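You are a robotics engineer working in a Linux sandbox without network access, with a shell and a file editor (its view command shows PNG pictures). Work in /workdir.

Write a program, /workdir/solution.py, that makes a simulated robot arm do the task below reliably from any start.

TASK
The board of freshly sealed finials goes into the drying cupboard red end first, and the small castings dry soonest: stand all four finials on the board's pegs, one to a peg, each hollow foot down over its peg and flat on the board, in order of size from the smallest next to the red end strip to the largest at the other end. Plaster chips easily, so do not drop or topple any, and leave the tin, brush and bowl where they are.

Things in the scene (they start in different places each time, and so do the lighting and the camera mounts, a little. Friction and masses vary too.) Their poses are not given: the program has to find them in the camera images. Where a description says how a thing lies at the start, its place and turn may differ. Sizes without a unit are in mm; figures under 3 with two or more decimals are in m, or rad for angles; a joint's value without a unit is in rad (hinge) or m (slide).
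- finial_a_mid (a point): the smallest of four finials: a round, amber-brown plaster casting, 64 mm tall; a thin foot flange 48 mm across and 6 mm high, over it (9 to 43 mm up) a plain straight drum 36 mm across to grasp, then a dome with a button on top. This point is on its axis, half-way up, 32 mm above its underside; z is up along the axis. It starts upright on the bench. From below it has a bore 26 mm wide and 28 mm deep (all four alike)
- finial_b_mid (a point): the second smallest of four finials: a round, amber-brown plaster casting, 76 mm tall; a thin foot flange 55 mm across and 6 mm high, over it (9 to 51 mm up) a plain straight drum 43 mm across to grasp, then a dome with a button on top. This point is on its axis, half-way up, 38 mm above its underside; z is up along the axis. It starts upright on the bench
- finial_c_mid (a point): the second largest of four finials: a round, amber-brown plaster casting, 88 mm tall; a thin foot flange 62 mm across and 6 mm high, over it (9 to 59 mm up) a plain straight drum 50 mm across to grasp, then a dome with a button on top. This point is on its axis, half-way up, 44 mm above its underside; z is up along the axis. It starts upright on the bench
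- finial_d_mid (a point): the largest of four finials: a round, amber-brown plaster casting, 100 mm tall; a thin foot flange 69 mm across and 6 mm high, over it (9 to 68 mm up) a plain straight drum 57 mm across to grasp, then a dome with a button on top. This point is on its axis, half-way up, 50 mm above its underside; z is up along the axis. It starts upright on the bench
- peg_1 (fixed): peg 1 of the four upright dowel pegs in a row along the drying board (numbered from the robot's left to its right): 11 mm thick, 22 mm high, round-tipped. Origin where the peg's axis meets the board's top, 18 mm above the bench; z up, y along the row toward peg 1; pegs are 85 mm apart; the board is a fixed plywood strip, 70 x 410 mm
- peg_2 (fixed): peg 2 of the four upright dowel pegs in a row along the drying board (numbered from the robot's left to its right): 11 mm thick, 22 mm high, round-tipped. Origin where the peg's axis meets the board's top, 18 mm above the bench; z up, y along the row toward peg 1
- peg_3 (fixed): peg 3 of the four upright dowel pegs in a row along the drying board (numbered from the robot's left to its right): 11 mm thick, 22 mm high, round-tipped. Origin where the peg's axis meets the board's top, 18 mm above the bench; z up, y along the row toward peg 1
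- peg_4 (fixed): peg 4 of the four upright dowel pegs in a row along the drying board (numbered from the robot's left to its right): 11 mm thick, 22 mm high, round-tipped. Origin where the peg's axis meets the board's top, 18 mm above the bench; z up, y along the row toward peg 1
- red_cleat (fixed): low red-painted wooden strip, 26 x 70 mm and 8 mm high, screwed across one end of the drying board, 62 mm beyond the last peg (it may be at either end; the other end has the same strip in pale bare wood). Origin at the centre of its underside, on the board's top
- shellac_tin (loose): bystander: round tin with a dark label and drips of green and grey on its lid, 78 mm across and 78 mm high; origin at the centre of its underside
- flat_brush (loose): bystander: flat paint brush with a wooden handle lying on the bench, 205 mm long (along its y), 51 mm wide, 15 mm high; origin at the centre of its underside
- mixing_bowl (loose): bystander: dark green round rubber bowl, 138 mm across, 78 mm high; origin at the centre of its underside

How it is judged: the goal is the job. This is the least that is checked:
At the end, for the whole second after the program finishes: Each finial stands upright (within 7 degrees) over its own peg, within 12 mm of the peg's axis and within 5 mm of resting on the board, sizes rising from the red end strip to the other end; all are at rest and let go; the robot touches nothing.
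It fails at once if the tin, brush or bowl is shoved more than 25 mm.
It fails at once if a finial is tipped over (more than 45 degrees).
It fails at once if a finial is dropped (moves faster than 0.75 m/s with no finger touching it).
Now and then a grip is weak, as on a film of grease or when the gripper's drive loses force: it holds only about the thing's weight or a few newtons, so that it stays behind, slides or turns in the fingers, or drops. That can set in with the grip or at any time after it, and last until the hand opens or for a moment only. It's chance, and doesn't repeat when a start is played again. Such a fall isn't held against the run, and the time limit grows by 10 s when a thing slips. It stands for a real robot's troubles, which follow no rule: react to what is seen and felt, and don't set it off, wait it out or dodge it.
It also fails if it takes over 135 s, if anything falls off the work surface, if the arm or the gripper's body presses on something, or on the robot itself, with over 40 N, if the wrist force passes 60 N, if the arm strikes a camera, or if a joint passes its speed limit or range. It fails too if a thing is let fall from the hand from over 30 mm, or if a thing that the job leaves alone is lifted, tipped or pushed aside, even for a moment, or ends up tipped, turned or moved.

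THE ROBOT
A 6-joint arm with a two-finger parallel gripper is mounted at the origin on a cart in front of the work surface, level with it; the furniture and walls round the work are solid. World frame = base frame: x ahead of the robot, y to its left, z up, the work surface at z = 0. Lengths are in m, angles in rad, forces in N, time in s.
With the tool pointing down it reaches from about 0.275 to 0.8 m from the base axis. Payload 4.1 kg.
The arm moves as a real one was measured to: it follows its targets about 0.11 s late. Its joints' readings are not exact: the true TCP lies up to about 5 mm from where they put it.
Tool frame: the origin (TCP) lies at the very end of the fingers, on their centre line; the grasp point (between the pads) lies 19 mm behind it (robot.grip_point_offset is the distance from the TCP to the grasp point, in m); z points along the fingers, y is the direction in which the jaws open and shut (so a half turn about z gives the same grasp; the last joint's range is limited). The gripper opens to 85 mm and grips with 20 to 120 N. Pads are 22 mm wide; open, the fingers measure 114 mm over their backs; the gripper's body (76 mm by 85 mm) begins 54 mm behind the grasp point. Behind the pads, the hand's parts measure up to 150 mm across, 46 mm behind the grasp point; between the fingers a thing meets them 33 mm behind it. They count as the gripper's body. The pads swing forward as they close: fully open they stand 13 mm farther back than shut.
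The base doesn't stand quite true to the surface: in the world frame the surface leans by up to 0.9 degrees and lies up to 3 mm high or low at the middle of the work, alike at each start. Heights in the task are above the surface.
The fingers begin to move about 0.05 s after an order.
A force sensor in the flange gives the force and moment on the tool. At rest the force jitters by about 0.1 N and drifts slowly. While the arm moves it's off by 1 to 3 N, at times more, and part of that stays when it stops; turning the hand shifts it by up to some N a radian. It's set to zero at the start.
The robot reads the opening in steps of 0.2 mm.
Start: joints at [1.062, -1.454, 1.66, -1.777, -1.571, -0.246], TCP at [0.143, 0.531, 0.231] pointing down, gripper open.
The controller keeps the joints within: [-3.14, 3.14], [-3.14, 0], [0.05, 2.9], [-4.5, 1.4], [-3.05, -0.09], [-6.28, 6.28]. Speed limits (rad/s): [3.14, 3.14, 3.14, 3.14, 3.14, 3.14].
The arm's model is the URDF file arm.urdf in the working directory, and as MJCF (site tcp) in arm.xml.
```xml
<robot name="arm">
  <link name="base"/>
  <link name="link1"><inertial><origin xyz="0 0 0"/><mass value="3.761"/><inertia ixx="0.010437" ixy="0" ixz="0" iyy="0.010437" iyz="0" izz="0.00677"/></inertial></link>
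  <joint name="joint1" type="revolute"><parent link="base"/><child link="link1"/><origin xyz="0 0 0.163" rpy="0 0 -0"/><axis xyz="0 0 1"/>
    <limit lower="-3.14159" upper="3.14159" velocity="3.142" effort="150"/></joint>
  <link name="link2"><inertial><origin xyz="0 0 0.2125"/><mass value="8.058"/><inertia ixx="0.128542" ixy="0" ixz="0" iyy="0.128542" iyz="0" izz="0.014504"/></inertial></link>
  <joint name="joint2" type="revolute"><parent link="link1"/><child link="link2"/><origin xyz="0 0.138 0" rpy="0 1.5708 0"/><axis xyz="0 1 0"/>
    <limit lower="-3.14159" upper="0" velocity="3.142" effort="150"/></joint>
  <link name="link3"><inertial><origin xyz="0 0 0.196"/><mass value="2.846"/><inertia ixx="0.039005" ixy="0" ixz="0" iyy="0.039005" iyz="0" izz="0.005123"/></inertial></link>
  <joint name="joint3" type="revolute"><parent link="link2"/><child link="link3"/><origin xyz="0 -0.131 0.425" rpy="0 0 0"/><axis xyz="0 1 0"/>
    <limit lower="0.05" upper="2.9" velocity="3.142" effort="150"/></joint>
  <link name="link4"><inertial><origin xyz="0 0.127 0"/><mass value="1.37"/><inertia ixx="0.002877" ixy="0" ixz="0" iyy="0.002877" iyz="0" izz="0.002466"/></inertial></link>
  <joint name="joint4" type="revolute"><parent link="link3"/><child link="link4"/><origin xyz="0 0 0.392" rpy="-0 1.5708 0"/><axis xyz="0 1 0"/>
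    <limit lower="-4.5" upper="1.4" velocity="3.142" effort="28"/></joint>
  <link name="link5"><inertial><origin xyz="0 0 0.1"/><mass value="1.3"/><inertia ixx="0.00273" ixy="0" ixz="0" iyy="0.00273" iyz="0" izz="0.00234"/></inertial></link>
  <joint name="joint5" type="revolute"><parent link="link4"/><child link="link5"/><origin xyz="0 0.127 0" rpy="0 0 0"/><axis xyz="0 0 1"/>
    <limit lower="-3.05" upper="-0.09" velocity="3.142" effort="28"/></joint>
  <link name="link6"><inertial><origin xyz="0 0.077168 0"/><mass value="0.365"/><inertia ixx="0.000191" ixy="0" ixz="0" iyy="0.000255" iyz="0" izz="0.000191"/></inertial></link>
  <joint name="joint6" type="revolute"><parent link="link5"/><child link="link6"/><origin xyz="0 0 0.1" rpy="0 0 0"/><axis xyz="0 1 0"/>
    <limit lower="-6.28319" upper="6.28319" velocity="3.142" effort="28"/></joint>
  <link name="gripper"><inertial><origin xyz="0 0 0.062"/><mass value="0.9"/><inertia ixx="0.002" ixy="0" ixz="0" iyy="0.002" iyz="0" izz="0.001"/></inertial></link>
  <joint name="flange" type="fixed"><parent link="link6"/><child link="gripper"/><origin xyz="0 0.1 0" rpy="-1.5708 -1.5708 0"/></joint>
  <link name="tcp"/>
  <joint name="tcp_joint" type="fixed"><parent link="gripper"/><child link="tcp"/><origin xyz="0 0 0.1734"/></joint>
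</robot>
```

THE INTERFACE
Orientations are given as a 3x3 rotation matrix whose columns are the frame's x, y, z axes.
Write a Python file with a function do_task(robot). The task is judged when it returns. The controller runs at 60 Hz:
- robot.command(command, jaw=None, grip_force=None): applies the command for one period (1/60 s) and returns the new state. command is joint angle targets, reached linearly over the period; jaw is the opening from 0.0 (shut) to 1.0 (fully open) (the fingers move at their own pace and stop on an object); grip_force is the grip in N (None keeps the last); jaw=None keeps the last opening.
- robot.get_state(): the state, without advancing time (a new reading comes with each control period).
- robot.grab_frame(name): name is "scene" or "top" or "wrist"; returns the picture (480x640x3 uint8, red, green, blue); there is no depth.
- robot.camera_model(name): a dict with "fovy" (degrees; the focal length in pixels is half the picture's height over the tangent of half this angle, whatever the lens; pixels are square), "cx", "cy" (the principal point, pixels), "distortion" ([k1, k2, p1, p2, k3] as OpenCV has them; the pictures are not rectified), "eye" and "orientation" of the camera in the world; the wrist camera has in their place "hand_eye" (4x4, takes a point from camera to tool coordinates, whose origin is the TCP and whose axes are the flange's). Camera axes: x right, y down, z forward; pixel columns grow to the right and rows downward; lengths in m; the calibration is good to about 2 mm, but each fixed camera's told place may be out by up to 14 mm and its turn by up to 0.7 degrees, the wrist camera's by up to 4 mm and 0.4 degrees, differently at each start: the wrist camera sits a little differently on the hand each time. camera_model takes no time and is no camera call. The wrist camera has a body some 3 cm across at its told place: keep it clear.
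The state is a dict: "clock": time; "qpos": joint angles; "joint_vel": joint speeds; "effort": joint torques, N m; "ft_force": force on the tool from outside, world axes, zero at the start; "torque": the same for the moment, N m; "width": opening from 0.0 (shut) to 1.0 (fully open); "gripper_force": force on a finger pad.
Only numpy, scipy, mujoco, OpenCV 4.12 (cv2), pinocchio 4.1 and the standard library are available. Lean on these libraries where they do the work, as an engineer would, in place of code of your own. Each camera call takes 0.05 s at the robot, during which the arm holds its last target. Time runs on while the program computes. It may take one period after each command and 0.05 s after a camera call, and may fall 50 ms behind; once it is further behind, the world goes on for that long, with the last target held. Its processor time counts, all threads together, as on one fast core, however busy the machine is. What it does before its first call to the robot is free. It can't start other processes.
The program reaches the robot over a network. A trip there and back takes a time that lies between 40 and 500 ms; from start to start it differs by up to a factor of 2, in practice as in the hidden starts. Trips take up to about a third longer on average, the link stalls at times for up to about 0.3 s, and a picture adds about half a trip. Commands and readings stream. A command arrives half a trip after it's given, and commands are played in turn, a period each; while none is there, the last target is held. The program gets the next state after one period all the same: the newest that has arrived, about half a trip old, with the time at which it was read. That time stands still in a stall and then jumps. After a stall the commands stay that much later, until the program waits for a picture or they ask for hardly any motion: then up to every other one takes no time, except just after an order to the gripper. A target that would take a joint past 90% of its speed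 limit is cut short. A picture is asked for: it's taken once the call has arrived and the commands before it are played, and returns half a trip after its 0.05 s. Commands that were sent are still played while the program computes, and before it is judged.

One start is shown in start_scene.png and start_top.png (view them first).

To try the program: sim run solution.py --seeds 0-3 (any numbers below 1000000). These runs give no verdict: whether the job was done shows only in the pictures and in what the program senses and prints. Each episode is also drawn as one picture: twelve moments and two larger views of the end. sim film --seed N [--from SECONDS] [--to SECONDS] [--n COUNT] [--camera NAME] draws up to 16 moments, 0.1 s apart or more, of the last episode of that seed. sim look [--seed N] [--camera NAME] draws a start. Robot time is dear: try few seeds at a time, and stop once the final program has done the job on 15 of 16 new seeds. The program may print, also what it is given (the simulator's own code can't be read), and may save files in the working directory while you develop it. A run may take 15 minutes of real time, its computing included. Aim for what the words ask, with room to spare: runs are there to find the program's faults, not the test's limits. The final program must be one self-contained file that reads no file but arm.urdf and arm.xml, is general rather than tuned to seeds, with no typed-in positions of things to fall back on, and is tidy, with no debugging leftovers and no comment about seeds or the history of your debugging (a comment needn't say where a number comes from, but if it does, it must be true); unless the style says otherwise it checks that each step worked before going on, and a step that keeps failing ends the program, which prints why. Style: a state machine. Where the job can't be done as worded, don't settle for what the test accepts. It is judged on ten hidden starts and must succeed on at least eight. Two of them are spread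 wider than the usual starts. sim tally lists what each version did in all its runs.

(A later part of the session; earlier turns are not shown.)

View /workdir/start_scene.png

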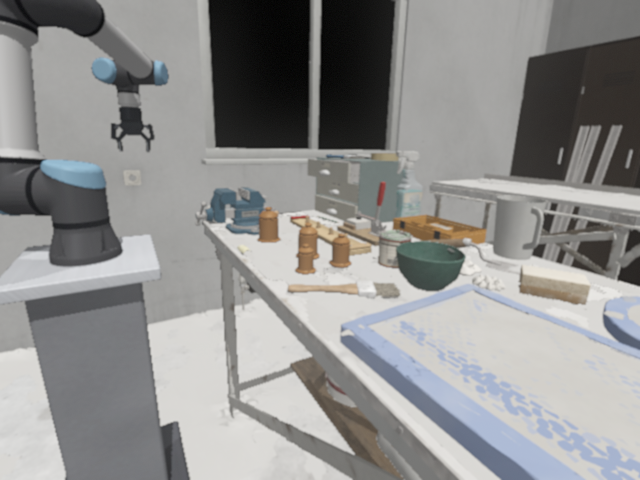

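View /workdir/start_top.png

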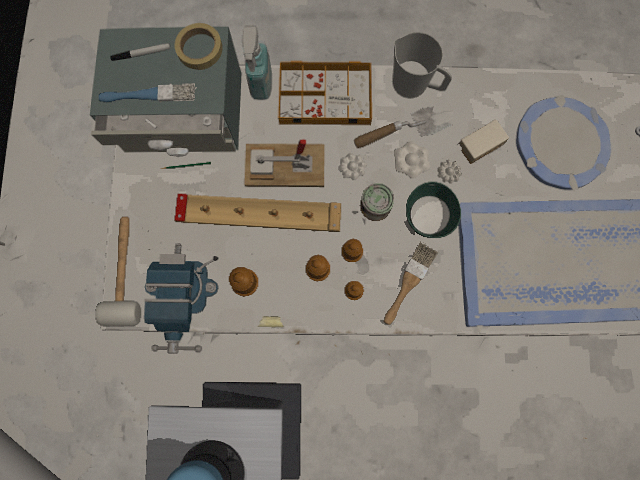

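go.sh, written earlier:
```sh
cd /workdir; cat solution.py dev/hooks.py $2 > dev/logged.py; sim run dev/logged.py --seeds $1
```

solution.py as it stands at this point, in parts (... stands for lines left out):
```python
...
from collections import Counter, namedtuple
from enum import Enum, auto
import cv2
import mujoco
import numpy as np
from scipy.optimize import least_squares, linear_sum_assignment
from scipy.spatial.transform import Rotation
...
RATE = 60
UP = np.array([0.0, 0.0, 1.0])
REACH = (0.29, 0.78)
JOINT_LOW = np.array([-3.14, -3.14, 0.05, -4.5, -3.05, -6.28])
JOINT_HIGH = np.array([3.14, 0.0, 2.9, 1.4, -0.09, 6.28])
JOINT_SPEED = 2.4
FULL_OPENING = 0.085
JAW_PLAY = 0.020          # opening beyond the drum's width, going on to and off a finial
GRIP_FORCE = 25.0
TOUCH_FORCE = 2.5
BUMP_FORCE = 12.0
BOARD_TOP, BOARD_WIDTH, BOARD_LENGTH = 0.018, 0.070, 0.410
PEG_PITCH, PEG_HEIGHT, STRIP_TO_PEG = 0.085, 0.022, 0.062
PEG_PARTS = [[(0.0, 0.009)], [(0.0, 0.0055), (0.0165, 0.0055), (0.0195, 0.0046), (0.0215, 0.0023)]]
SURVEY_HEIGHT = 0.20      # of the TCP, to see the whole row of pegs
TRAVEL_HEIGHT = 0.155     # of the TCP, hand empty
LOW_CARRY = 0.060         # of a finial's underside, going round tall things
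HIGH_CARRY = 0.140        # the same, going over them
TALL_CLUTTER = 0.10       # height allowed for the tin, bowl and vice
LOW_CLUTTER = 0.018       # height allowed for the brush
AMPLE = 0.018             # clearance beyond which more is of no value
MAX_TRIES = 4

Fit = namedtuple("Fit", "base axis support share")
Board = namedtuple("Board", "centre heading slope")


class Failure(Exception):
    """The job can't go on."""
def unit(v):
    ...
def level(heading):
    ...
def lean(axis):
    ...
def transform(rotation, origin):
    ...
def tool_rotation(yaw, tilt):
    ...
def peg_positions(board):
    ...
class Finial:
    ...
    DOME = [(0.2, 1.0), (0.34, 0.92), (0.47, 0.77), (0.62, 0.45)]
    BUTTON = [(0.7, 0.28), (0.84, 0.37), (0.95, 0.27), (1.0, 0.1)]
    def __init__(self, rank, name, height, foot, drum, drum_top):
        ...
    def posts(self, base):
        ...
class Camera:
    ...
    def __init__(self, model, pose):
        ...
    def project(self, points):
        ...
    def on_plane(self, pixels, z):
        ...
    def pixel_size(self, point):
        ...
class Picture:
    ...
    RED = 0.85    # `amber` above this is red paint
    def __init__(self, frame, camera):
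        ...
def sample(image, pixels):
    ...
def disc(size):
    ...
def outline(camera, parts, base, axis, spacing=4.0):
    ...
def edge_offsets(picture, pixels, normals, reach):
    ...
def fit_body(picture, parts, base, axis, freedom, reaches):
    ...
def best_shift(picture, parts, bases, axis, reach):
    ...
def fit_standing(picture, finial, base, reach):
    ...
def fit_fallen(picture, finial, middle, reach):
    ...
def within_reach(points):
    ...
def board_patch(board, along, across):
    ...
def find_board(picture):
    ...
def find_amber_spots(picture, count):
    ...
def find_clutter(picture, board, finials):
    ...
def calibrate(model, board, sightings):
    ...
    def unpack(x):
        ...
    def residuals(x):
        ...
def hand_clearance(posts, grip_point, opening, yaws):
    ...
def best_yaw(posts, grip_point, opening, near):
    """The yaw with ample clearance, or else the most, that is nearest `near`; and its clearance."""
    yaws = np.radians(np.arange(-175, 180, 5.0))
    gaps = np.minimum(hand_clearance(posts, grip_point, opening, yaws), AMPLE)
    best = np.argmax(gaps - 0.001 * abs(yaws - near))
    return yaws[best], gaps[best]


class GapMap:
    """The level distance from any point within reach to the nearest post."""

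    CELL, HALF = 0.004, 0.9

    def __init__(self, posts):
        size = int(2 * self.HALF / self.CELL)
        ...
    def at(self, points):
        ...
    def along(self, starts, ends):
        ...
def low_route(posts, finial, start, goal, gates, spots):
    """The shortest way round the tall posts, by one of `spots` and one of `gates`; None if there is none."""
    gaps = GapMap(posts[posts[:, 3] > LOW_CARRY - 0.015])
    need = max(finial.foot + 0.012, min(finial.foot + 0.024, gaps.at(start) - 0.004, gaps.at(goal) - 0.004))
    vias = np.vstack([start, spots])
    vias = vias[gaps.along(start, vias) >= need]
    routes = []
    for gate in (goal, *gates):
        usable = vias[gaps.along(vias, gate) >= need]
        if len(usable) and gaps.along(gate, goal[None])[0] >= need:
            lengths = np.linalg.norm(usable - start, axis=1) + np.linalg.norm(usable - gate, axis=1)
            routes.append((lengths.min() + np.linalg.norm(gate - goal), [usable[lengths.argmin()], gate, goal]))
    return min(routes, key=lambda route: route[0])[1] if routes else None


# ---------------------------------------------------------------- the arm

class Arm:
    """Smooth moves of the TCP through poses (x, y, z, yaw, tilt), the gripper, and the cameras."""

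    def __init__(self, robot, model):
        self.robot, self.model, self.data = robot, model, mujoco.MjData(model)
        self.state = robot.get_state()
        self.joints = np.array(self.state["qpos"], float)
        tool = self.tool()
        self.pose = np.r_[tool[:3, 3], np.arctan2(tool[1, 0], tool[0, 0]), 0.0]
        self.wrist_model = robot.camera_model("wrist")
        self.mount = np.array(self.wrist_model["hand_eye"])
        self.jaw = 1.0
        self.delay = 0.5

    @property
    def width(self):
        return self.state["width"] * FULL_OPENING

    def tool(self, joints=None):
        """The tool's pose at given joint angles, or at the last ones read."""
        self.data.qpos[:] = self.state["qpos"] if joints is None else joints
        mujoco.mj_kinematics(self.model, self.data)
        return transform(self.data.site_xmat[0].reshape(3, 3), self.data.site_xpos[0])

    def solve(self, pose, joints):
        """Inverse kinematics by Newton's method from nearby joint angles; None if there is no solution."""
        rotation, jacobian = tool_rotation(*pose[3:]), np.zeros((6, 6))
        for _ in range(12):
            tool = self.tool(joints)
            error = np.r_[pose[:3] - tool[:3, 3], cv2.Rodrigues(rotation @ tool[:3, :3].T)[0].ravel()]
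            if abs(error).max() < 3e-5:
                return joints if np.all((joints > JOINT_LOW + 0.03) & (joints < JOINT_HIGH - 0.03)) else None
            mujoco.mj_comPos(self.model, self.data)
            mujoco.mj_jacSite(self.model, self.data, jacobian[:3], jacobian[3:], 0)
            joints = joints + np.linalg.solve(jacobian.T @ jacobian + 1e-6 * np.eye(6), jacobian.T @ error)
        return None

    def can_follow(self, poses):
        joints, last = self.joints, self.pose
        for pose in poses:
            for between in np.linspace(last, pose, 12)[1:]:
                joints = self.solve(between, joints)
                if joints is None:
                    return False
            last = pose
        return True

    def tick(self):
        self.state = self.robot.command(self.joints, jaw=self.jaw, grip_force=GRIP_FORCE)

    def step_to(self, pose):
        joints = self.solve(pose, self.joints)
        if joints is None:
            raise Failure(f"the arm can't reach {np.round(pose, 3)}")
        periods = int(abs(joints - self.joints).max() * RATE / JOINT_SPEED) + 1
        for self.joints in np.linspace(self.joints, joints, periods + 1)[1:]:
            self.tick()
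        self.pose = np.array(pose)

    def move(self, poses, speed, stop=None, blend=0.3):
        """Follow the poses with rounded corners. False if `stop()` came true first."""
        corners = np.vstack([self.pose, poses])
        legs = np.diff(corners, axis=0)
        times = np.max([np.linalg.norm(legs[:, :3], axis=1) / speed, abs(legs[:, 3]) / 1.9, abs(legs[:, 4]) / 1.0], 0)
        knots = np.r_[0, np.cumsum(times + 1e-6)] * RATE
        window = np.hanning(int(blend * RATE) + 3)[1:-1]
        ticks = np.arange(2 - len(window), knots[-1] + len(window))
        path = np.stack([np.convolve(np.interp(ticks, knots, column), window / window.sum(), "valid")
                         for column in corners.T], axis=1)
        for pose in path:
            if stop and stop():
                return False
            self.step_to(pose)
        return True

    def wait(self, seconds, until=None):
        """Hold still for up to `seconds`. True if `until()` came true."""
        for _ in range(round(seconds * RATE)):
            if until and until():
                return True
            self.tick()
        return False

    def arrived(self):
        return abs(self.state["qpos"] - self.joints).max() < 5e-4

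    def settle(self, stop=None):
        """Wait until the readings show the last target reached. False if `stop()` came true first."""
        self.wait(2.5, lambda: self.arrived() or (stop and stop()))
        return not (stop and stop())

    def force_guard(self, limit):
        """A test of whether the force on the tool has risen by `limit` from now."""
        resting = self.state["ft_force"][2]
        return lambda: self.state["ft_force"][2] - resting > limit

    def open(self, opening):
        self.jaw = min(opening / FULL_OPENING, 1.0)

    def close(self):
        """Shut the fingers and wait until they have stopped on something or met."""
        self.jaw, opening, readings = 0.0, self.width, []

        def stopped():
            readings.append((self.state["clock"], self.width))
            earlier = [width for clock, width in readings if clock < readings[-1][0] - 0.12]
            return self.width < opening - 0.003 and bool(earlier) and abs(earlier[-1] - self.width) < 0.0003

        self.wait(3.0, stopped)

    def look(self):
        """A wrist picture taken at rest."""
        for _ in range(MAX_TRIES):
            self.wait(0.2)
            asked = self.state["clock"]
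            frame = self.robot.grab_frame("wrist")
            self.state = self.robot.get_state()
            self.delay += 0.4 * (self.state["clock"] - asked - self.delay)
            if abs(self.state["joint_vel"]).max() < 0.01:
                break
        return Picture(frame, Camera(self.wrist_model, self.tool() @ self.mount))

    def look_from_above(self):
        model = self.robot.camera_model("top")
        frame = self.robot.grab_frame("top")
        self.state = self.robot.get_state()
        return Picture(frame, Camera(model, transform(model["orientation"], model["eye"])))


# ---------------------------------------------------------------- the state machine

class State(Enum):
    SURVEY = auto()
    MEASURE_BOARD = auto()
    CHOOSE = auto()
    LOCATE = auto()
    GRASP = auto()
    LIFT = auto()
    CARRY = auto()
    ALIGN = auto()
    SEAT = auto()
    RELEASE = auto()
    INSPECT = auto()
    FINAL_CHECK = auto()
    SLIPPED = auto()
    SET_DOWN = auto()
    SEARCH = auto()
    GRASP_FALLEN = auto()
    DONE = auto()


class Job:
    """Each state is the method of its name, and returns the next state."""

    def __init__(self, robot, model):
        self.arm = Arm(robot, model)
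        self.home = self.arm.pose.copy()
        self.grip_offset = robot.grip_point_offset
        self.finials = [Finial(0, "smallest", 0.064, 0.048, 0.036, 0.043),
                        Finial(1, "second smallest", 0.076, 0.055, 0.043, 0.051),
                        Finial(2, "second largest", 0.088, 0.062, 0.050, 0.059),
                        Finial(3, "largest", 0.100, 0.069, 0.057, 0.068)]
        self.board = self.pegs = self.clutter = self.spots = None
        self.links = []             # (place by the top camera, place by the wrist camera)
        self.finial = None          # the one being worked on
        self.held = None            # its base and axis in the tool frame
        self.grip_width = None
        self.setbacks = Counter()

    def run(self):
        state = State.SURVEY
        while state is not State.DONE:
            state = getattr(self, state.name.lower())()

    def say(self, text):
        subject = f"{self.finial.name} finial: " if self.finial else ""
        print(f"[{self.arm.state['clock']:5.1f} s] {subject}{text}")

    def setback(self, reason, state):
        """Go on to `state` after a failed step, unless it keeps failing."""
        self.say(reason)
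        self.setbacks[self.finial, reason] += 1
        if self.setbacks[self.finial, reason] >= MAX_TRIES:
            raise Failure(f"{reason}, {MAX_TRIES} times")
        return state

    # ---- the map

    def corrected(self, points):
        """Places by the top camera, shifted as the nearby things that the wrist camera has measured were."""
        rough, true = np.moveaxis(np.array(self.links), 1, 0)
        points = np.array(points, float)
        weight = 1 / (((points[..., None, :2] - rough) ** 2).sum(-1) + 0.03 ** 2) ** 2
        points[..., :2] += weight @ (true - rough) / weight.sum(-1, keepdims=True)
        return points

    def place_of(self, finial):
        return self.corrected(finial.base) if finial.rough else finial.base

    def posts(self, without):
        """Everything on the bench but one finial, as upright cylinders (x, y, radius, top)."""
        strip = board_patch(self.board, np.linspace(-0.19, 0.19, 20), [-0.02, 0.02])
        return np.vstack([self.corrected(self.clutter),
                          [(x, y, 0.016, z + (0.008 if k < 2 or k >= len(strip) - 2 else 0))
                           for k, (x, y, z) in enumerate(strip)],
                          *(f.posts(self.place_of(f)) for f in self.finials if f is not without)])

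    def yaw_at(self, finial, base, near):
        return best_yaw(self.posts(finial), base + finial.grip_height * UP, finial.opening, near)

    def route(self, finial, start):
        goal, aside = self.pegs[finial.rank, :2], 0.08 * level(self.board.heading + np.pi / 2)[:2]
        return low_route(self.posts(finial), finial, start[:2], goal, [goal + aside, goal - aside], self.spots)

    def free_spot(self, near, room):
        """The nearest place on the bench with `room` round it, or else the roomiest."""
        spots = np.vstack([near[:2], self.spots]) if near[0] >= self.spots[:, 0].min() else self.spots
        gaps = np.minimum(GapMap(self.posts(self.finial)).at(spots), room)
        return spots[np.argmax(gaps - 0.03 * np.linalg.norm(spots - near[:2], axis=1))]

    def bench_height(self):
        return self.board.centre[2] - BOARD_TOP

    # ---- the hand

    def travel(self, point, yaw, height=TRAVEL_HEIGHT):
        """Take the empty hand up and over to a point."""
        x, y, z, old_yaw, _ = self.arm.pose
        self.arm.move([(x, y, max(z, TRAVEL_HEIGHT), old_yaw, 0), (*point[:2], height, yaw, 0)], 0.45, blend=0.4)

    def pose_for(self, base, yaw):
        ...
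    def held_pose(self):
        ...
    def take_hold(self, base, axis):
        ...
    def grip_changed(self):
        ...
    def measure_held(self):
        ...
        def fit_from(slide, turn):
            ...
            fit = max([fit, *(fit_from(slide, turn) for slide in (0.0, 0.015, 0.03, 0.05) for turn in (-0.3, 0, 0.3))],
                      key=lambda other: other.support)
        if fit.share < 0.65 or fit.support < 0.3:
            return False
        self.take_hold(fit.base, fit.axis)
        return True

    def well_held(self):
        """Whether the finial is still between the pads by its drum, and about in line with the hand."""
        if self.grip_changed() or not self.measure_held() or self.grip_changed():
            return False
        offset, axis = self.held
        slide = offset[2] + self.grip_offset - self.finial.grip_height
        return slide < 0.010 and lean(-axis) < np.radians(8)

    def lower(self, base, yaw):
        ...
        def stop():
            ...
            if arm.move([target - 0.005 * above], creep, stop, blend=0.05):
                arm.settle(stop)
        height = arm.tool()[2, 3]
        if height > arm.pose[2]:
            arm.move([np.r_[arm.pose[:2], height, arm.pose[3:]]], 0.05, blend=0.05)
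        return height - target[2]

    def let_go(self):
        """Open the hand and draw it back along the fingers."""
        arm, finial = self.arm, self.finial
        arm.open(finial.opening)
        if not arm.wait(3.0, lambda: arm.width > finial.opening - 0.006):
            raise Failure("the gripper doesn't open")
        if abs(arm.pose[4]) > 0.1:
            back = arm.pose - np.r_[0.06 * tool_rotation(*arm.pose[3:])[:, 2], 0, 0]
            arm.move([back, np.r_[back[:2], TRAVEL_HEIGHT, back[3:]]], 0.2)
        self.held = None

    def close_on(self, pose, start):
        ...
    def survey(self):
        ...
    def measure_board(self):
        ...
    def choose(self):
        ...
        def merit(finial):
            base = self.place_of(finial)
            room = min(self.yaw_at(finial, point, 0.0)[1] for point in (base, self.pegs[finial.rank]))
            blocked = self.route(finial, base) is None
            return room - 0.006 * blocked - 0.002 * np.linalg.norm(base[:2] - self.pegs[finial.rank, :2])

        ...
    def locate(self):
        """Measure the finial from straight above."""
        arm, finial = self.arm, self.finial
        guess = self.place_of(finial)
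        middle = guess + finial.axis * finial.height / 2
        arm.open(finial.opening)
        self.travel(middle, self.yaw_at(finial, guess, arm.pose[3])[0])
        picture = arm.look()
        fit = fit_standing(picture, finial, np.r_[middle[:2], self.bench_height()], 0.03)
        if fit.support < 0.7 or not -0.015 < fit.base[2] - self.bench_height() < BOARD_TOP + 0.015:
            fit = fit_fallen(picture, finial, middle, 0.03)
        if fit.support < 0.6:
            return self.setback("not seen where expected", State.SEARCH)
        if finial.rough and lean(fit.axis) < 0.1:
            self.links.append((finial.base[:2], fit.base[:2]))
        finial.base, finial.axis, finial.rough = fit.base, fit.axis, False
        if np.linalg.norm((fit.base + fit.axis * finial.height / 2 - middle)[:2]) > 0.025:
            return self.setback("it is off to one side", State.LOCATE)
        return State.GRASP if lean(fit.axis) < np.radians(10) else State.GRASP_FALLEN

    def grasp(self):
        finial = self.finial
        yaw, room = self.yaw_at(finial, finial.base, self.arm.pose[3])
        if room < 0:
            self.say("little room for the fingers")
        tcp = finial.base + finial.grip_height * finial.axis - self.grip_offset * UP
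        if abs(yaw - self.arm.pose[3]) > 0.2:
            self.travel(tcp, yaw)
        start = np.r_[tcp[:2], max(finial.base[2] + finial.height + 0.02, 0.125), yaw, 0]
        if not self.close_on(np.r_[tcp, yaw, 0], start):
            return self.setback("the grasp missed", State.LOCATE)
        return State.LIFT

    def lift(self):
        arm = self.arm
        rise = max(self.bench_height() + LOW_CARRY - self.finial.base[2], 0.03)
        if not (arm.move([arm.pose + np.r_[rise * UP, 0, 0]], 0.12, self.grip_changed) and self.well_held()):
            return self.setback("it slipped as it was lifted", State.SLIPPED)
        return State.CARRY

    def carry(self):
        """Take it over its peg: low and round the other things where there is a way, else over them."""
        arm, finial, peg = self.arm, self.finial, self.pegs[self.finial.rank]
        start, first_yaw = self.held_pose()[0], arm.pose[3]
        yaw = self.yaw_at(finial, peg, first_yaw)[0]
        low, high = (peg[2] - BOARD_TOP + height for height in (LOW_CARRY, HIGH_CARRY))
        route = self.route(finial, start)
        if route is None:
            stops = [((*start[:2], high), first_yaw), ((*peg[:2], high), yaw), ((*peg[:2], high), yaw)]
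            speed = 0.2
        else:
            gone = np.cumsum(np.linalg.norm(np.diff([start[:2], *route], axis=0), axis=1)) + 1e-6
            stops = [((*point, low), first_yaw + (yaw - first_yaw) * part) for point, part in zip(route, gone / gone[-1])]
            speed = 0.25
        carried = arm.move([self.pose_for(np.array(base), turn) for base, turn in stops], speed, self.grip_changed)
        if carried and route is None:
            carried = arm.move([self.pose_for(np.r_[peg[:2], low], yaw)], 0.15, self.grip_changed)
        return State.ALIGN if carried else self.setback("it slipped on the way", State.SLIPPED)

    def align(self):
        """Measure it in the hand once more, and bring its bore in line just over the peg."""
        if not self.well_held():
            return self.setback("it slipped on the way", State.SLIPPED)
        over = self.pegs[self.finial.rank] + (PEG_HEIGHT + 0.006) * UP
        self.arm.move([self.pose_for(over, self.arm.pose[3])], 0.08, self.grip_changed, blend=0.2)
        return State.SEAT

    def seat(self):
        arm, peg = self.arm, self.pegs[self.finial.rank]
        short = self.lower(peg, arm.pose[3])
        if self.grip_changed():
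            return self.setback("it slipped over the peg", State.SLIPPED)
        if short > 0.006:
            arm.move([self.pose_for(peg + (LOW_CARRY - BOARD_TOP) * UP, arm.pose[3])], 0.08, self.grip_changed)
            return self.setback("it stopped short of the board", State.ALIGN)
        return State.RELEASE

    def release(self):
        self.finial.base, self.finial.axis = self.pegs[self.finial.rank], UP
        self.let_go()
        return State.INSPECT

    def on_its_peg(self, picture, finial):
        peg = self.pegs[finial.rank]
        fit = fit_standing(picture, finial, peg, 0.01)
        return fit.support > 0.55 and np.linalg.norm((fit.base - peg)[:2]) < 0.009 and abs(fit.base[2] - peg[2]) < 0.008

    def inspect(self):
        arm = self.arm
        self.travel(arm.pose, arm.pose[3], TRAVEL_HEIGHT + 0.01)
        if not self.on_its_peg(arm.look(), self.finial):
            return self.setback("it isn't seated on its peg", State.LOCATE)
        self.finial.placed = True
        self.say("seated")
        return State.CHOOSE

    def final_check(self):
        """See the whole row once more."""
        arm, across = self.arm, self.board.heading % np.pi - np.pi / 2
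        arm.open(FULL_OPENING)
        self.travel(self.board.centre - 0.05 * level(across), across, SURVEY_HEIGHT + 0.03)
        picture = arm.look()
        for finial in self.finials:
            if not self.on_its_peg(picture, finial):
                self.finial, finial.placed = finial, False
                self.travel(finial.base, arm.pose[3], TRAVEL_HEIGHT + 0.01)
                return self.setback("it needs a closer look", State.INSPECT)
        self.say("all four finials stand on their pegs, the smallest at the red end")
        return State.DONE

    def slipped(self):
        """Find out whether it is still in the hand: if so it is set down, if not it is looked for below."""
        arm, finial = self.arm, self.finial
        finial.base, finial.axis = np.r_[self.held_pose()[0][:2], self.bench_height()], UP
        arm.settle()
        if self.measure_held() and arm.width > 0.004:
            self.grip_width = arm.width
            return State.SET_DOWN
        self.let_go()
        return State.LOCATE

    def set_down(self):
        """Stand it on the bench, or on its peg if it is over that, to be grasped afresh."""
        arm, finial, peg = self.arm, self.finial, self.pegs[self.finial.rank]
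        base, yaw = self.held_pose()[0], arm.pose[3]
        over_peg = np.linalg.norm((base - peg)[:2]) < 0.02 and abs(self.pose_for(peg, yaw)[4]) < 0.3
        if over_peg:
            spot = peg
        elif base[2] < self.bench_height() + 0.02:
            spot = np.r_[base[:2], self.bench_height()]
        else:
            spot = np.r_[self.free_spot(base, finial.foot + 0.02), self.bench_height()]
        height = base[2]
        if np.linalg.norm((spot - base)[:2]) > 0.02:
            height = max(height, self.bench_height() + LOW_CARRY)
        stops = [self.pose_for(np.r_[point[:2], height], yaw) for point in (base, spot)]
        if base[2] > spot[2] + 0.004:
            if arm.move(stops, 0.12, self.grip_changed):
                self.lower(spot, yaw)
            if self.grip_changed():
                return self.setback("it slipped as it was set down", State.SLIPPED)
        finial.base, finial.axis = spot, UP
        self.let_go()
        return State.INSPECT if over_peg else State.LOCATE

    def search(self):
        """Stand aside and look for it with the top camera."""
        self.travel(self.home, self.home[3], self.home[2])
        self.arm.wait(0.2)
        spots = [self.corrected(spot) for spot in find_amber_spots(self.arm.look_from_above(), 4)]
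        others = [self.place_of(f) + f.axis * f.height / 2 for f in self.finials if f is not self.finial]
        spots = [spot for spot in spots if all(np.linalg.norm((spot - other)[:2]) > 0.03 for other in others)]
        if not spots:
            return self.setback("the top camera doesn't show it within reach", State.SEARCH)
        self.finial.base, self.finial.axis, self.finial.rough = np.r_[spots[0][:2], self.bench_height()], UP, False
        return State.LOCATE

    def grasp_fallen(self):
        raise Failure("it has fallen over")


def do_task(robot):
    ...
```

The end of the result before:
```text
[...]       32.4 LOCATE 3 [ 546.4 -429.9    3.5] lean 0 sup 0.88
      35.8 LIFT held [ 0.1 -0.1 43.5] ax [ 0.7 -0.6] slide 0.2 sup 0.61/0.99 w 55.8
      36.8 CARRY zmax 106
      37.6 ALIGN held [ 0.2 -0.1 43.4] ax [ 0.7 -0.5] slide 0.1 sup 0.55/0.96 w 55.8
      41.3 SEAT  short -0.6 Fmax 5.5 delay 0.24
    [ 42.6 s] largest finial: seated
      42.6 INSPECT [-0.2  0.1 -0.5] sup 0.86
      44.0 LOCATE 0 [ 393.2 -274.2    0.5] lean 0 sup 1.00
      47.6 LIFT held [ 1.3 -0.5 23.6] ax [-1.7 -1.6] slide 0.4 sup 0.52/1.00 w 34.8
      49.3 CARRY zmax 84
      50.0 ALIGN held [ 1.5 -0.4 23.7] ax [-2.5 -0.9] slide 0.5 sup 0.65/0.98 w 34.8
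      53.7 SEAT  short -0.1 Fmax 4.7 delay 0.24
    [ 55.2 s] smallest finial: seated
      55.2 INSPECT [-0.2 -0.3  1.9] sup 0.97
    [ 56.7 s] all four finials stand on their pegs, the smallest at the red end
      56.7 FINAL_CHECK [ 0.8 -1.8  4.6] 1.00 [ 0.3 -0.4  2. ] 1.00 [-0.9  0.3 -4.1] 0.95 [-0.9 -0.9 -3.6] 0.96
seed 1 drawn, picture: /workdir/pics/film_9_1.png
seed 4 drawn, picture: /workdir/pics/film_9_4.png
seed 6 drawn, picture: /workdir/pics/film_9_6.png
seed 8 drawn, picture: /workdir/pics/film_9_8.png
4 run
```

```bash
cd /workdir; python3 - <<'E'
s=open('solution.py').read()
def rep(a,b):
    global s
    assert s.count(a)==1,a
    s=s.replace(a,b)
def between(a,b,new):
    global s
    i=s.index(a); j=s.index(b,i); s=s[:i]+new+s[j:]
rep("MAX_TRIES = 4\n","SLIGHT_TILT = 0.3         # of the hand, up to which it needs no more room than upright\nMAX_TRIES = 4\n")
between("    def can_follow(","    def tick(",'''    def spheres(self, pose, opening):
        """Spheres (x, y, z, radius) round the hand, its camera and the wrist at a pose; None if out of reach."""
        joints = self.joints
        for between in np.linspace(self.pose, pose, 8)[1:]:
            joints = self.solve(between, joints)
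            if joints is None:
                return None
        tool = self.tool(joints)
        hand = np.array([(0, 0, -0.11, 0.045), (0, 0, -0.17, 0.045), (*self.mount[:3, 3], 0.022),
                         *((0, side * (opening / 2 + out), z, radius) for side in (-1, 1)
                           for out, z, radius in ((0.006, -0.017, 0.012), (0.012, -0.06, 0.02)))])
        hand[:, :3] = hand[:, :3] @ tool[:3, :3].T + tool[:3, 3]
        return np.vstack([hand, *((*self.data.body(link).xpos, 0.06) for link in ("link4", "link5", "link6"))])

''')
rep('''class GapMap:''','''def sphere_clearance(posts, spheres):
    """The least gap between the spheres and the posts."""
    beside = np.linalg.norm(spheres[:, None, :2] - posts[:, :2], axis=2) - posts[:, 2]
    above = spheres[:, 2:3] - posts[:, 3]
    return (np.hypot(np.maximum(beside, 0), np.maximum(above, 0)) - spheres[:, 3:]).min()


class GapMap:''')
between("    def route(self","    def bench_height",'''    def tilted_room(self, poses):
        """The least clearance of the tilted hand over some poses, capped when ample; -1 if out of reach."""
        posts, spheres = self.posts(self.finial), [self.arm.spheres(pose, self.finial.opening) for pose in poses]
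        if any(s is None for s in spheres):
            return -1.0
        return min(sphere_clearance(posts, np.vstack(spheres)), AMPLE)

    def route(self, finial, start, goal):
        aside = 0.08 * level(self.board.heading + np.pi / 2)[:2]
        return low_route(self.posts(finial), finial, start[:2], goal[:2], goal[:2] + [aside, -aside], self.spots)

    def free_spot(self, near, room):
        """The nearest place on the bench with `room` round it, or else the roomiest."""
        gaps = np.minimum(GapMap(self.posts(self.finial)).at(self.spots), room)
        best = np.argmax(gaps - 0.03 * np.linalg.norm(self.spots - near[:2], axis=1))
        return np.r_[self.spots[best], self.bench_height()]

''')
rep("self.route(finial, base) is None","self.route(finial, base, self.pegs[finial.rank]) is None")
between("    def well_held(","    def let_go(",'''    def slide(self):
        """How far the finial has slid down between the pads."""
        return self.held[0][2] + self.grip_offset - self.finial.grip_height

    def turn(self):
        """How far it is turned from the line of the fingers."""
        return lean(-self.held[1])

    def carry_over(self, goal, yaw):
        """Take the finial over a point: low and round the other things if there is a way, else over them."""
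        arm = self.arm
        start, first_yaw = self.held_pose()[0], arm.pose[3]
        low, high = self.bench_height() + LOW_CARRY, self.bench_height() + HIGH_CARRY
        route = self.route(self.finial, start, goal) if self.turn() < SLIGHT_TILT else None
        if route is None:
            stages = [[((*start[:2], high), first_yaw), ((*goal[:2], high), yaw)], [((*goal[:2], low), yaw)]]
        else:
            gone = np.cumsum(np.linalg.norm(np.diff([start[:2], *route], axis=0), axis=1)) + 1e-6
            yaws = first_yaw + (yaw - first_yaw) * gone / gone[-1]
            stages = [[((*start[:2], low), first_yaw), *(((*point, low), turn) for point, turn in zip(route, yaws))]]
        return all(arm.move([self.pose_for(np.array(base), turn) for base, turn in stage], 0.2, self.grip_changed)
                   for stage in stages)

    def lower(self, base, doubt):
        """Lower the finial until it is felt to stand on `base`, creeping from `doubt` above it.

        Returns how far above `base` it stopped.
        """
        arm, above = self.arm, np.r_[UP, 0, 0]
        target = self.pose_for(base, arm.pose[3])
        arm.settle()
        touched = arm.force_guard(TOUCH_FORCE)

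        def stop():
            return touched() or self.grip_changed()

        creep = np.clip(0.0015 / (arm.delay + 0.1), 0.0015, 0.005)
        near = np.r_[target[:2], min(target[2] + doubt, arm.pose[2]), target[3:]]
        if arm.move([near], 0.015, stop) and arm.settle(stop):
            if arm.move([target - 0.007 * above], creep, stop, blend=0.05):
                arm.settle(stop)
        height = arm.tool()[2, 3]
        if height > arm.pose[2]:
            arm.move([np.r_[arm.pose[:2], height, arm.pose[3:]]], 0.05, blend=0.05)
        return height - target[2]

''')
rep('''        self.grip_width = None
''','''        self.grip_width = None
        self.doubt = 0.0            # how much lower than `held` says it may hang
''')
between("        if fit.support < 0.7 or not -0.015","    def grasp(self)",'''        if fit.support < 0.8:
            fit = max(fit, fit_fallen(picture, finial, middle, 0.03), key=lambda other: other.support)
        if fit.support < 0.6 or not -0.02 < fit.base[2] - self.bench_height() < 0.06:
            return self.setback("not seen where expected", State.SEARCH)
        if finial.rough and lean(fit.axis) < 0.1:
            self.links.append((finial.base[:2], fit.base[:2]))
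        finial.base, finial.axis, finial.rough = fit.base, fit.axis, False
        if self.on_its_peg(finial, fit):
            return self.seated()
        if np.linalg.norm((fit.base + fit.axis * finial.height / 2 - middle)[:2]) > 0.025:
            return self.setback("it is off to one side", State.LOCATE)
        return State.GRASP if lean(fit.axis) < np.radians(10) else State.GRASP_FALLEN

''')
between("    def lift(self)","    def release(",'''    def lift(self):
        arm = self.arm
        rise = max(self.bench_height() + LOW_CARRY - self.finial.base[2], 0.03)
        lifted = arm.move([arm.pose + np.r_[rise * UP, 0, 0]], 0.12, self.grip_changed) and self.measure_held()
        if not lifted or self.grip_changed() or self.slide() > 0.007 or self.turn() > SLIGHT_TILT:
            return self.setback("it slipped as it was lifted", State.SLIPPED)
        return State.CARRY

    def carry(self):
        peg = self.pegs[self.finial.rank]
        if not self.carry_over(peg, self.yaw_at(self.finial, peg, self.arm.pose[3])[0]):
            return self.setback("it slipped on the way", State.SLIPPED)
        return State.ALIGN

    def align(self):
        """Measure it in the hand once more, and bring its bore in line just over the peg."""
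        if not self.measure_held() or self.grip_changed() or self.turn() > SLIGHT_TILT:
            return self.setback("it slipped on the way", State.SLIPPED)
        over = self.pegs[self.finial.rank] + (PEG_HEIGHT + 0.006) * UP
        self.arm.move([self.pose_for(over, self.arm.pose[3])], 0.08, self.grip_changed, blend=0.2)
        return State.SEAT

    def seat(self):
        arm, peg = self.arm, self.pegs[self.finial.rank]
        short = self.lower(peg, 0.0025)
        if self.grip_changed():
            return self.setback("it slipped over the peg", State.SLIPPED)
        if short > 0.005:
            arm.move([arm.pose + np.r_[0.03 * UP, 0, 0]], 0.08, self.grip_changed)
            return self.setback("it stopped short of the board", State.ALIGN)
        return State.RELEASE

''')
between("    def on_its_peg(","    def final_check(",'''    def inspect(self):
        arm, finial = self.arm, self.finial
        self.travel(finial.base, arm.pose[3], TRAVEL_HEIGHT + 0.01)
        if not self.on_its_peg(finial, fit_standing(arm.look(), finial, finial.base, 0.01)):
            return self.setback("it isn't seen to be seated", State.LOCATE)
        return self.seated()

''')
rep('''    # ---- the hand
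''','''    def on_its_peg(self, finial, fit):
        miss = fit.base - self.pegs[finial.rank]
        return fit.support > 0.65 and lean(fit.axis) < 0.1 and np.hypot(*miss[:2]) < 0.010 and abs(miss[2]) < 0.010

    # ---- the hand
''')
rep('''    # ---- the map
''','''    def seated(self):
        self.finial.placed = True
        self.say("seated")
        return State.CHOOSE

    # ---- the map
''')
between("        for finial in self.finials:\n            if not self.on_its_peg(picture","    def search(",'''        for finial in self.finials:
            if not self.on_its_peg(finial, fit_standing(picture, finial, finial.base, 0.01)):
                self.finial, finial.placed = finial, False
                return self.setback("it needs a closer look", State.LOCATE)
        self.say("all four finials stand on their pegs, the smallest at the red end")
        return State.DONE

    def slipped(self):
        """Find out whether it is still in the hand: if so it is set down, if not it is looked for below."""
        arm, finial = self.arm, self.finial
        finial.base, finial.axis = np.r_[self.held_pose()[0][:2], self.bench_height()], UP
        arm.settle()
        seen = self.measure_held()
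        if arm.width < 0.004:
            self.let_go()
            return State.LOCATE
        self.grip_width = arm.width
        self.doubt = 0.0 if seen else finial.height - finial.grip_height + 0.01
        return State.SET_DOWN

    def set_down(self):
        """Stand it on its peg if it is over that, else on the bench to be grasped afresh."""
        arm, finial, peg = self.arm, self.finial, self.pegs[self.finial.rank]
        base, yaw = self.held_pose()[0], arm.pose[3]
        upright = self.turn() < SLIGHT_TILT
        if upright and np.linalg.norm((base - peg)[:2]) < 0.012:
            spot = peg
        elif upright and base[2] < self.bench_height() + 0.010:
            spot = np.r_[base[:2], self.bench_height()]
        else:
            spot = self.free_spot(base, finial.foot + (0.02 if upright else 0.05))
            if upright:
                yaw = self.yaw_at(finial, spot, yaw)[0]
            else:
                yaw = max(np.radians(np.arange(-165, 181, 15)), key=lambda turn:
                          self.tilted_room([self.pose_for(spot, turn)]) - 0.001 * abs(turn - arm.pose[3]))
                arm.move([np.r_[arm.pose[:2], max(arm.pose[2], TRAVEL_HEIGHT), arm.pose[3:]]], 0.15, self.grip_changed)
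            if self.carry_over(spot, yaw):
                arm.move([self.pose_for(spot + (0.02 + self.doubt) * UP, yaw)], 0.08, self.grip_changed)
        if self.held_pose()[0][2] > spot[2] + 0.003:
            self.lower(spot, self.doubt + (0.003 if spot is peg else 0.008))
        if self.grip_changed():
            return self.setback("it slipped as it was set down", State.SLIPPED)
        finial.base, finial.axis = spot, UP
        self.let_go()
        return State.LOCATE

''')
rep('''        self.finial.base, self.finial.axis, self.finial.rough = np.r_[spots[0][:2], self.bench_height()], UP, False
''','''        spot = min(spots, key=lambda spot: np.linalg.norm(spot - self.finial.base))
        self.finial.base, self.finial.axis, self.finial.rough = np.r_[spot[:2], self.bench_height()], UP, False
''')
rep('''        raise Failure("it has fallen over")
''','''        """Grasp a finial that leans or lies, with the hand tilted toward its foot, to stand it up again."""
        arm, finial = self.arm, self.finial
        self.say(f"it is {np.degrees(lean(finial.axis)):.0f} degrees from upright")
        tilt, heading = min(lean(finial.axis), np.pi / 4), np.arctan2(finial.axis[1], finial.axis[0])
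        in_line = lean(finial.axis) <= tilt
        grip_point = finial.base + finial.axis * (finial.grip_height if in_line else finial.height / 2 + 0.004)
        grip_point[2] = max(grip_point[2], self.bench_height() + 0.026)
        options = []
        for yaw, swing in ((heading - np.copysign(np.pi, heading), tilt), (heading, -tilt)):
            forward = np.r_[tool_rotation(yaw, swing)[:, 2], 0, 0]
            pose = np.r_[grip_point, yaw, swing] + self.grip_offset * forward
            options.append([pose, pose - 0.06 * forward])
        pose, start = max(options, key=self.tilted_room)
        if self.tilted_room([pose, start]) < 0.002:
            raise Failure("it has fallen where the hand can't get at it")
        arm.move([np.r_[start[:2], TRAVEL_HEIGHT, start[3:]]], 0.25)
        if not self.close_on(pose, start):
            return self.setback("the grasp missed", State.LOCATE)
        if in_line:
            return State.LIFT
        if not arm.move([np.r_[pose[:2], TRAVEL_HEIGHT, pose[3:]]], 0.12, self.grip_changed):
            return self.setback("it slipped as it was lifted", State.SLIPPED)
        self.measure_held()
        self.doubt = 0.0
        return State.SET_DOWN
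''')
rep('''        x, y, z, old_yaw, _ = self.arm.pose
        self.arm.move([(x, y, max(z, TRAVEL_HEIGHT), old_yaw, 0), (*point[:2], height, yaw, 0)], 0.45, blend=0.4)
''','''        raised = np.r_[self.arm.pose[:2], max(self.arm.pose[2], TRAVEL_HEIGHT), self.arm.pose[3:]]
        self.arm.move([raised, (*point[:2], height, yaw, 0)], 0.4, blend=0.35)
''')
rep('''            back = arm.pose - np.r_[0.06 * tool_rotation(*arm.pose[3:])[:, 2], 0, 0]
            arm.move([back, np.r_[back[:2], TRAVEL_HEIGHT, back[3:]]], 0.2)
''','''            arm.move([arm.pose - np.r_[0.06 * tool_rotation(*arm.pose[3:])[:, 2], 0, 0]], 0.15)
''')
open('solution.py','w').write(s)
h=open('dev/hooks.py').read()
open('dev/hooks.py','w').write(h)
E
cat > dev/inj1.py <<'E'
VERBOSE=True
N=Counter()
def INJECT(j,st,nx):
    a=j.arm; N[st]+=1
    if st is State.LOCATE and nx is State.GRASP:
        N['g']+=1; f=j.finial
        if N['g']==1:   # hold it 12 mm too high: looks like a slide
            f.grip_height+=.012; nx=j.grasp(); f.grip_height-=.012; j.held=(j.held[0]-[0,0,.012],j.held[1]); print('INJ slide')
        if N['g']==3:   # hold it turned by 25 degrees
            yaw=j.yaw_at(f,f.base,a.pose[3])[0]; fw=np.r_[tool_rotation(yaw,.42)[:,2],0,0]; p=np.r_[f.base+(f.grip_height-.004)*UP,yaw,.42]+.0187*fw
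            a.move([np.r_[(p-.06*fw)[:2],.155,yaw,.42]],.2); j.close_on(p,p-.06*fw)
            a.move([np.r_[f.base[:2],p[2]+.06,yaw,.42],np.r_[f.base[:2],p[2]+.06,yaw,0]],.1); j.held=(np.array([0,0,f.grip_height-.0187]),-UP); f.base=f.base+.03*UP; nx=State.LIFT; print('INJ turn')
        if N['g']==5:   # it stays behind
            nx=j.grasp(); a.open(f.opening); a.wait(.5); a.move([a.pose+np.r_[.06*UP,0,0]],.1); a.jaw=0; f.base=f.base+.03*UP; print('INJ stay')
        if N['g']==7:   # hanging by the button
            f0=f.grip_height; tcp=f.base+(f.height-.013)*UP; yaw=a.pose[3]; a.move([np.r_[tcp,yaw,0]],.08); a.settle(); a.close()
            j.grip_width=2*f.radius; j.held=(np.array([0,0,f0-.0187]),-UP); a.move([a.pose+np.r_[.025*UP,0,0]],.05); nx=State.LIFT; print('INJ button',a.width)
    return nx
E
bash dev/go.sh 5 dev/inj1.py
```

```text
seed 5: ran (99.36 s, 0.86 s of it while the program computed)
  peaks (forces smoothed over 0.04 s; joint_speed as a share of its limit): {'wrist_N': 18.46, 'joint_speed': 0.7}
  printed:
    log 278482
      0.1 SURVEY 
      6.5 MEASURE_BOARD [608.3 -85.5  15.6] slope -9.9
      6.5 CHOOSE 
    INJ slide
      10.1 LOCATE 0 [452.3 -92.   -4.3] lean 0 sup 1.00
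    [ 11.3 s] smallest finial: it slipped as it was lifted
      11.3 LIFT held [ 0.9 -0.3 34.4] ax [-1.5  0.2] slide 11.2 sup 0.71/1.00 w 34.3
      11.7 SLIPPED held [ 0.8 -0.3 35.3] ax [-2.1  0.1] slide 12.2 sup 0.70/1.00 w 34.3
      17.1 SET_DOWN  short -1.5 Fmax 8.9 delay 0.19
      18.1 LOCATE 0 [456.2 -94.2  -3.5] lean 0 sup 1.00
      20.5 GRASP 
      21.7 LIFT held [ 0.8 -0.2 23. ] ax [-1.2  0.1] slide -0.2 sup 0.66/1.00 w 35.0
      22.9 CARRY zmax 81
      23.7 ALIGN held [ 0.9 -0.2 23.2] ax [-1.8  0.1] slide 0.1 sup 0.59/1.00 w 35.0
      26.6 SEAT  short 1.2 Fmax 5.1 delay 0.19
      26.9 RELEASE 
    [ 28.0 s] smallest finial: seated
      28.0 INSPECT [-0.4 -0.1  2.5] sup 0.99
      28.0 CHOOSE 
    INJ turn
      33.4 LOCATE 2 [ 411.6 -213.2   -2.8] lean 0 sup 0.99
    [ 34.4 s] second largest finial: it slipped as it was lifted
      34.4 LIFT held [-18.1  -0.3  31.2] ax [21.   0.1] slide -5.4 sup 0.02/0.38 w 49.0
      34.9 SLIPPED held [-18.   -0.3  30.9] ax [21.   0.1] slide -5.7 sup 0.57/0.98 w 49.0
      42.6 SET_DOWN  short -0.5 Fmax 5.5 delay 0.20
      43.9 LOCATE 2 [ 436.3 -190.5   -2.8] lean 0 sup 0.98
      46.1 GRASP 
      47.3 LIFT held [ 0.8 -0.3 37. ] ax [-0.7  0.2] slide 0.4 sup 0.58/0.99 w 48.8
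      48.8 CARRY zmax 95
      49.5 ALIGN held [ 1.  -0.4 37.1] ax [-1.2  0.2] slide 0.6 sup 0.58/0.98 w 48.8
      52.9 SEAT  short -0.5 Fmax 5.9 delay 0.19
      53.1 RELEASE 
    [ 54.4 s] second largest finial: seated
      54.4 INSPECT [-0.3 -0.1  0.7] sup 0.94
      54.4 CHOOSE 
    INJ stay
      59.7 LOCATE 1 [ 501.2 -376.2    1.5] lean 0 sup 0.99
    [ 59.7 s] second smallest finial: it slipped as it was lifted
      59.7 LIFT held [-0.1  0.1 30.1] ax [ 0. -0.] slide 0.2 sup 0.99/0.99 w 63.0
      61.0 SLIPPED 
      61.9 LOCATE 1 [ 501.  -375.6    1.9] lean 0 sup 1.00
      64.2 GRASP 
      65.3 LIFT held [ 0.6 -0.2 30.9] ax [-0.8  0.1] slide 1.1 sup 0.70/1.00 w 41.9
      67.1 CARRY zmax 89
      67.9 ALIGN held [ 1.1 -0.3 29.5] ax [-1.8 -0.6] slide -0.3 sup 0.43/0.87 w 41.9
      70.8 SEAT  short 2.2 Fmax 5.0 delay 0.20
      71.1 RELEASE 
    [ 72.1 s] second smallest finial: seated
      72.1 INSPECT [-0.4  0.2  1.6] sup 0.97
      72.1 CHOOSE 
    INJ button 0.021474941451990637
      76.7 LOCATE 3 [ 374.9 -356.5   -1.5] lean 0 sup 0.95
    [ 76.7 s] largest finial: it slipped as it was lifted
      76.7 LIFT held [ 0.   0.  43.3] ax [-0. -0.] slide 0.0 sup 0.95/0.95 w 21.5
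      77.2 SLIPPED held [ 0.3 -0.4 87.7] ax [-0.5  0.3] slide 44.4 sup 0.70/0.94 w 21.5
      82.5 SET_DOWN  short 0.5 Fmax 8.4 delay 0.19
      83.5 LOCATE 3 [ 396.4 -354.    -1.5] lean 0 sup 0.95
      85.7 GRASP 
      86.9 LIFT held [ 0.7 -0.4 42.9] ax [0.2 0.3] slide -0.4 sup 0.52/0.98 w 55.9
      90.6 CARRY zmax 180
      91.4 ALIGN held [ 0.9 -0.4 43. ] ax [0.  0.3] slide -0.3 sup 0.53/0.98 w 55.9
      94.9 SEAT  short -1.1 Fmax 6.2 delay 0.23
      95.2 RELEASE 
    [ 96.2 s] largest finial: seated
      96.2 INSPECT [-0.5  0.3 -0.5] sup 0.88
      96.2 CHOOSE 
    [ 97.8 s] all four finials stand on their pegs, the smallest at the red end
      97.8 FINAL_CHECK [-0.9  0.2  0.3] 1.00 [-0.6  0.3 -3.5] 1.00 [-0.3  0.1  0.7] 0.98 [-0.1  1.  -1.6] 0.94
seed 5 drawn, picture: /workdir/pics/film_10_5.png
1 run
```

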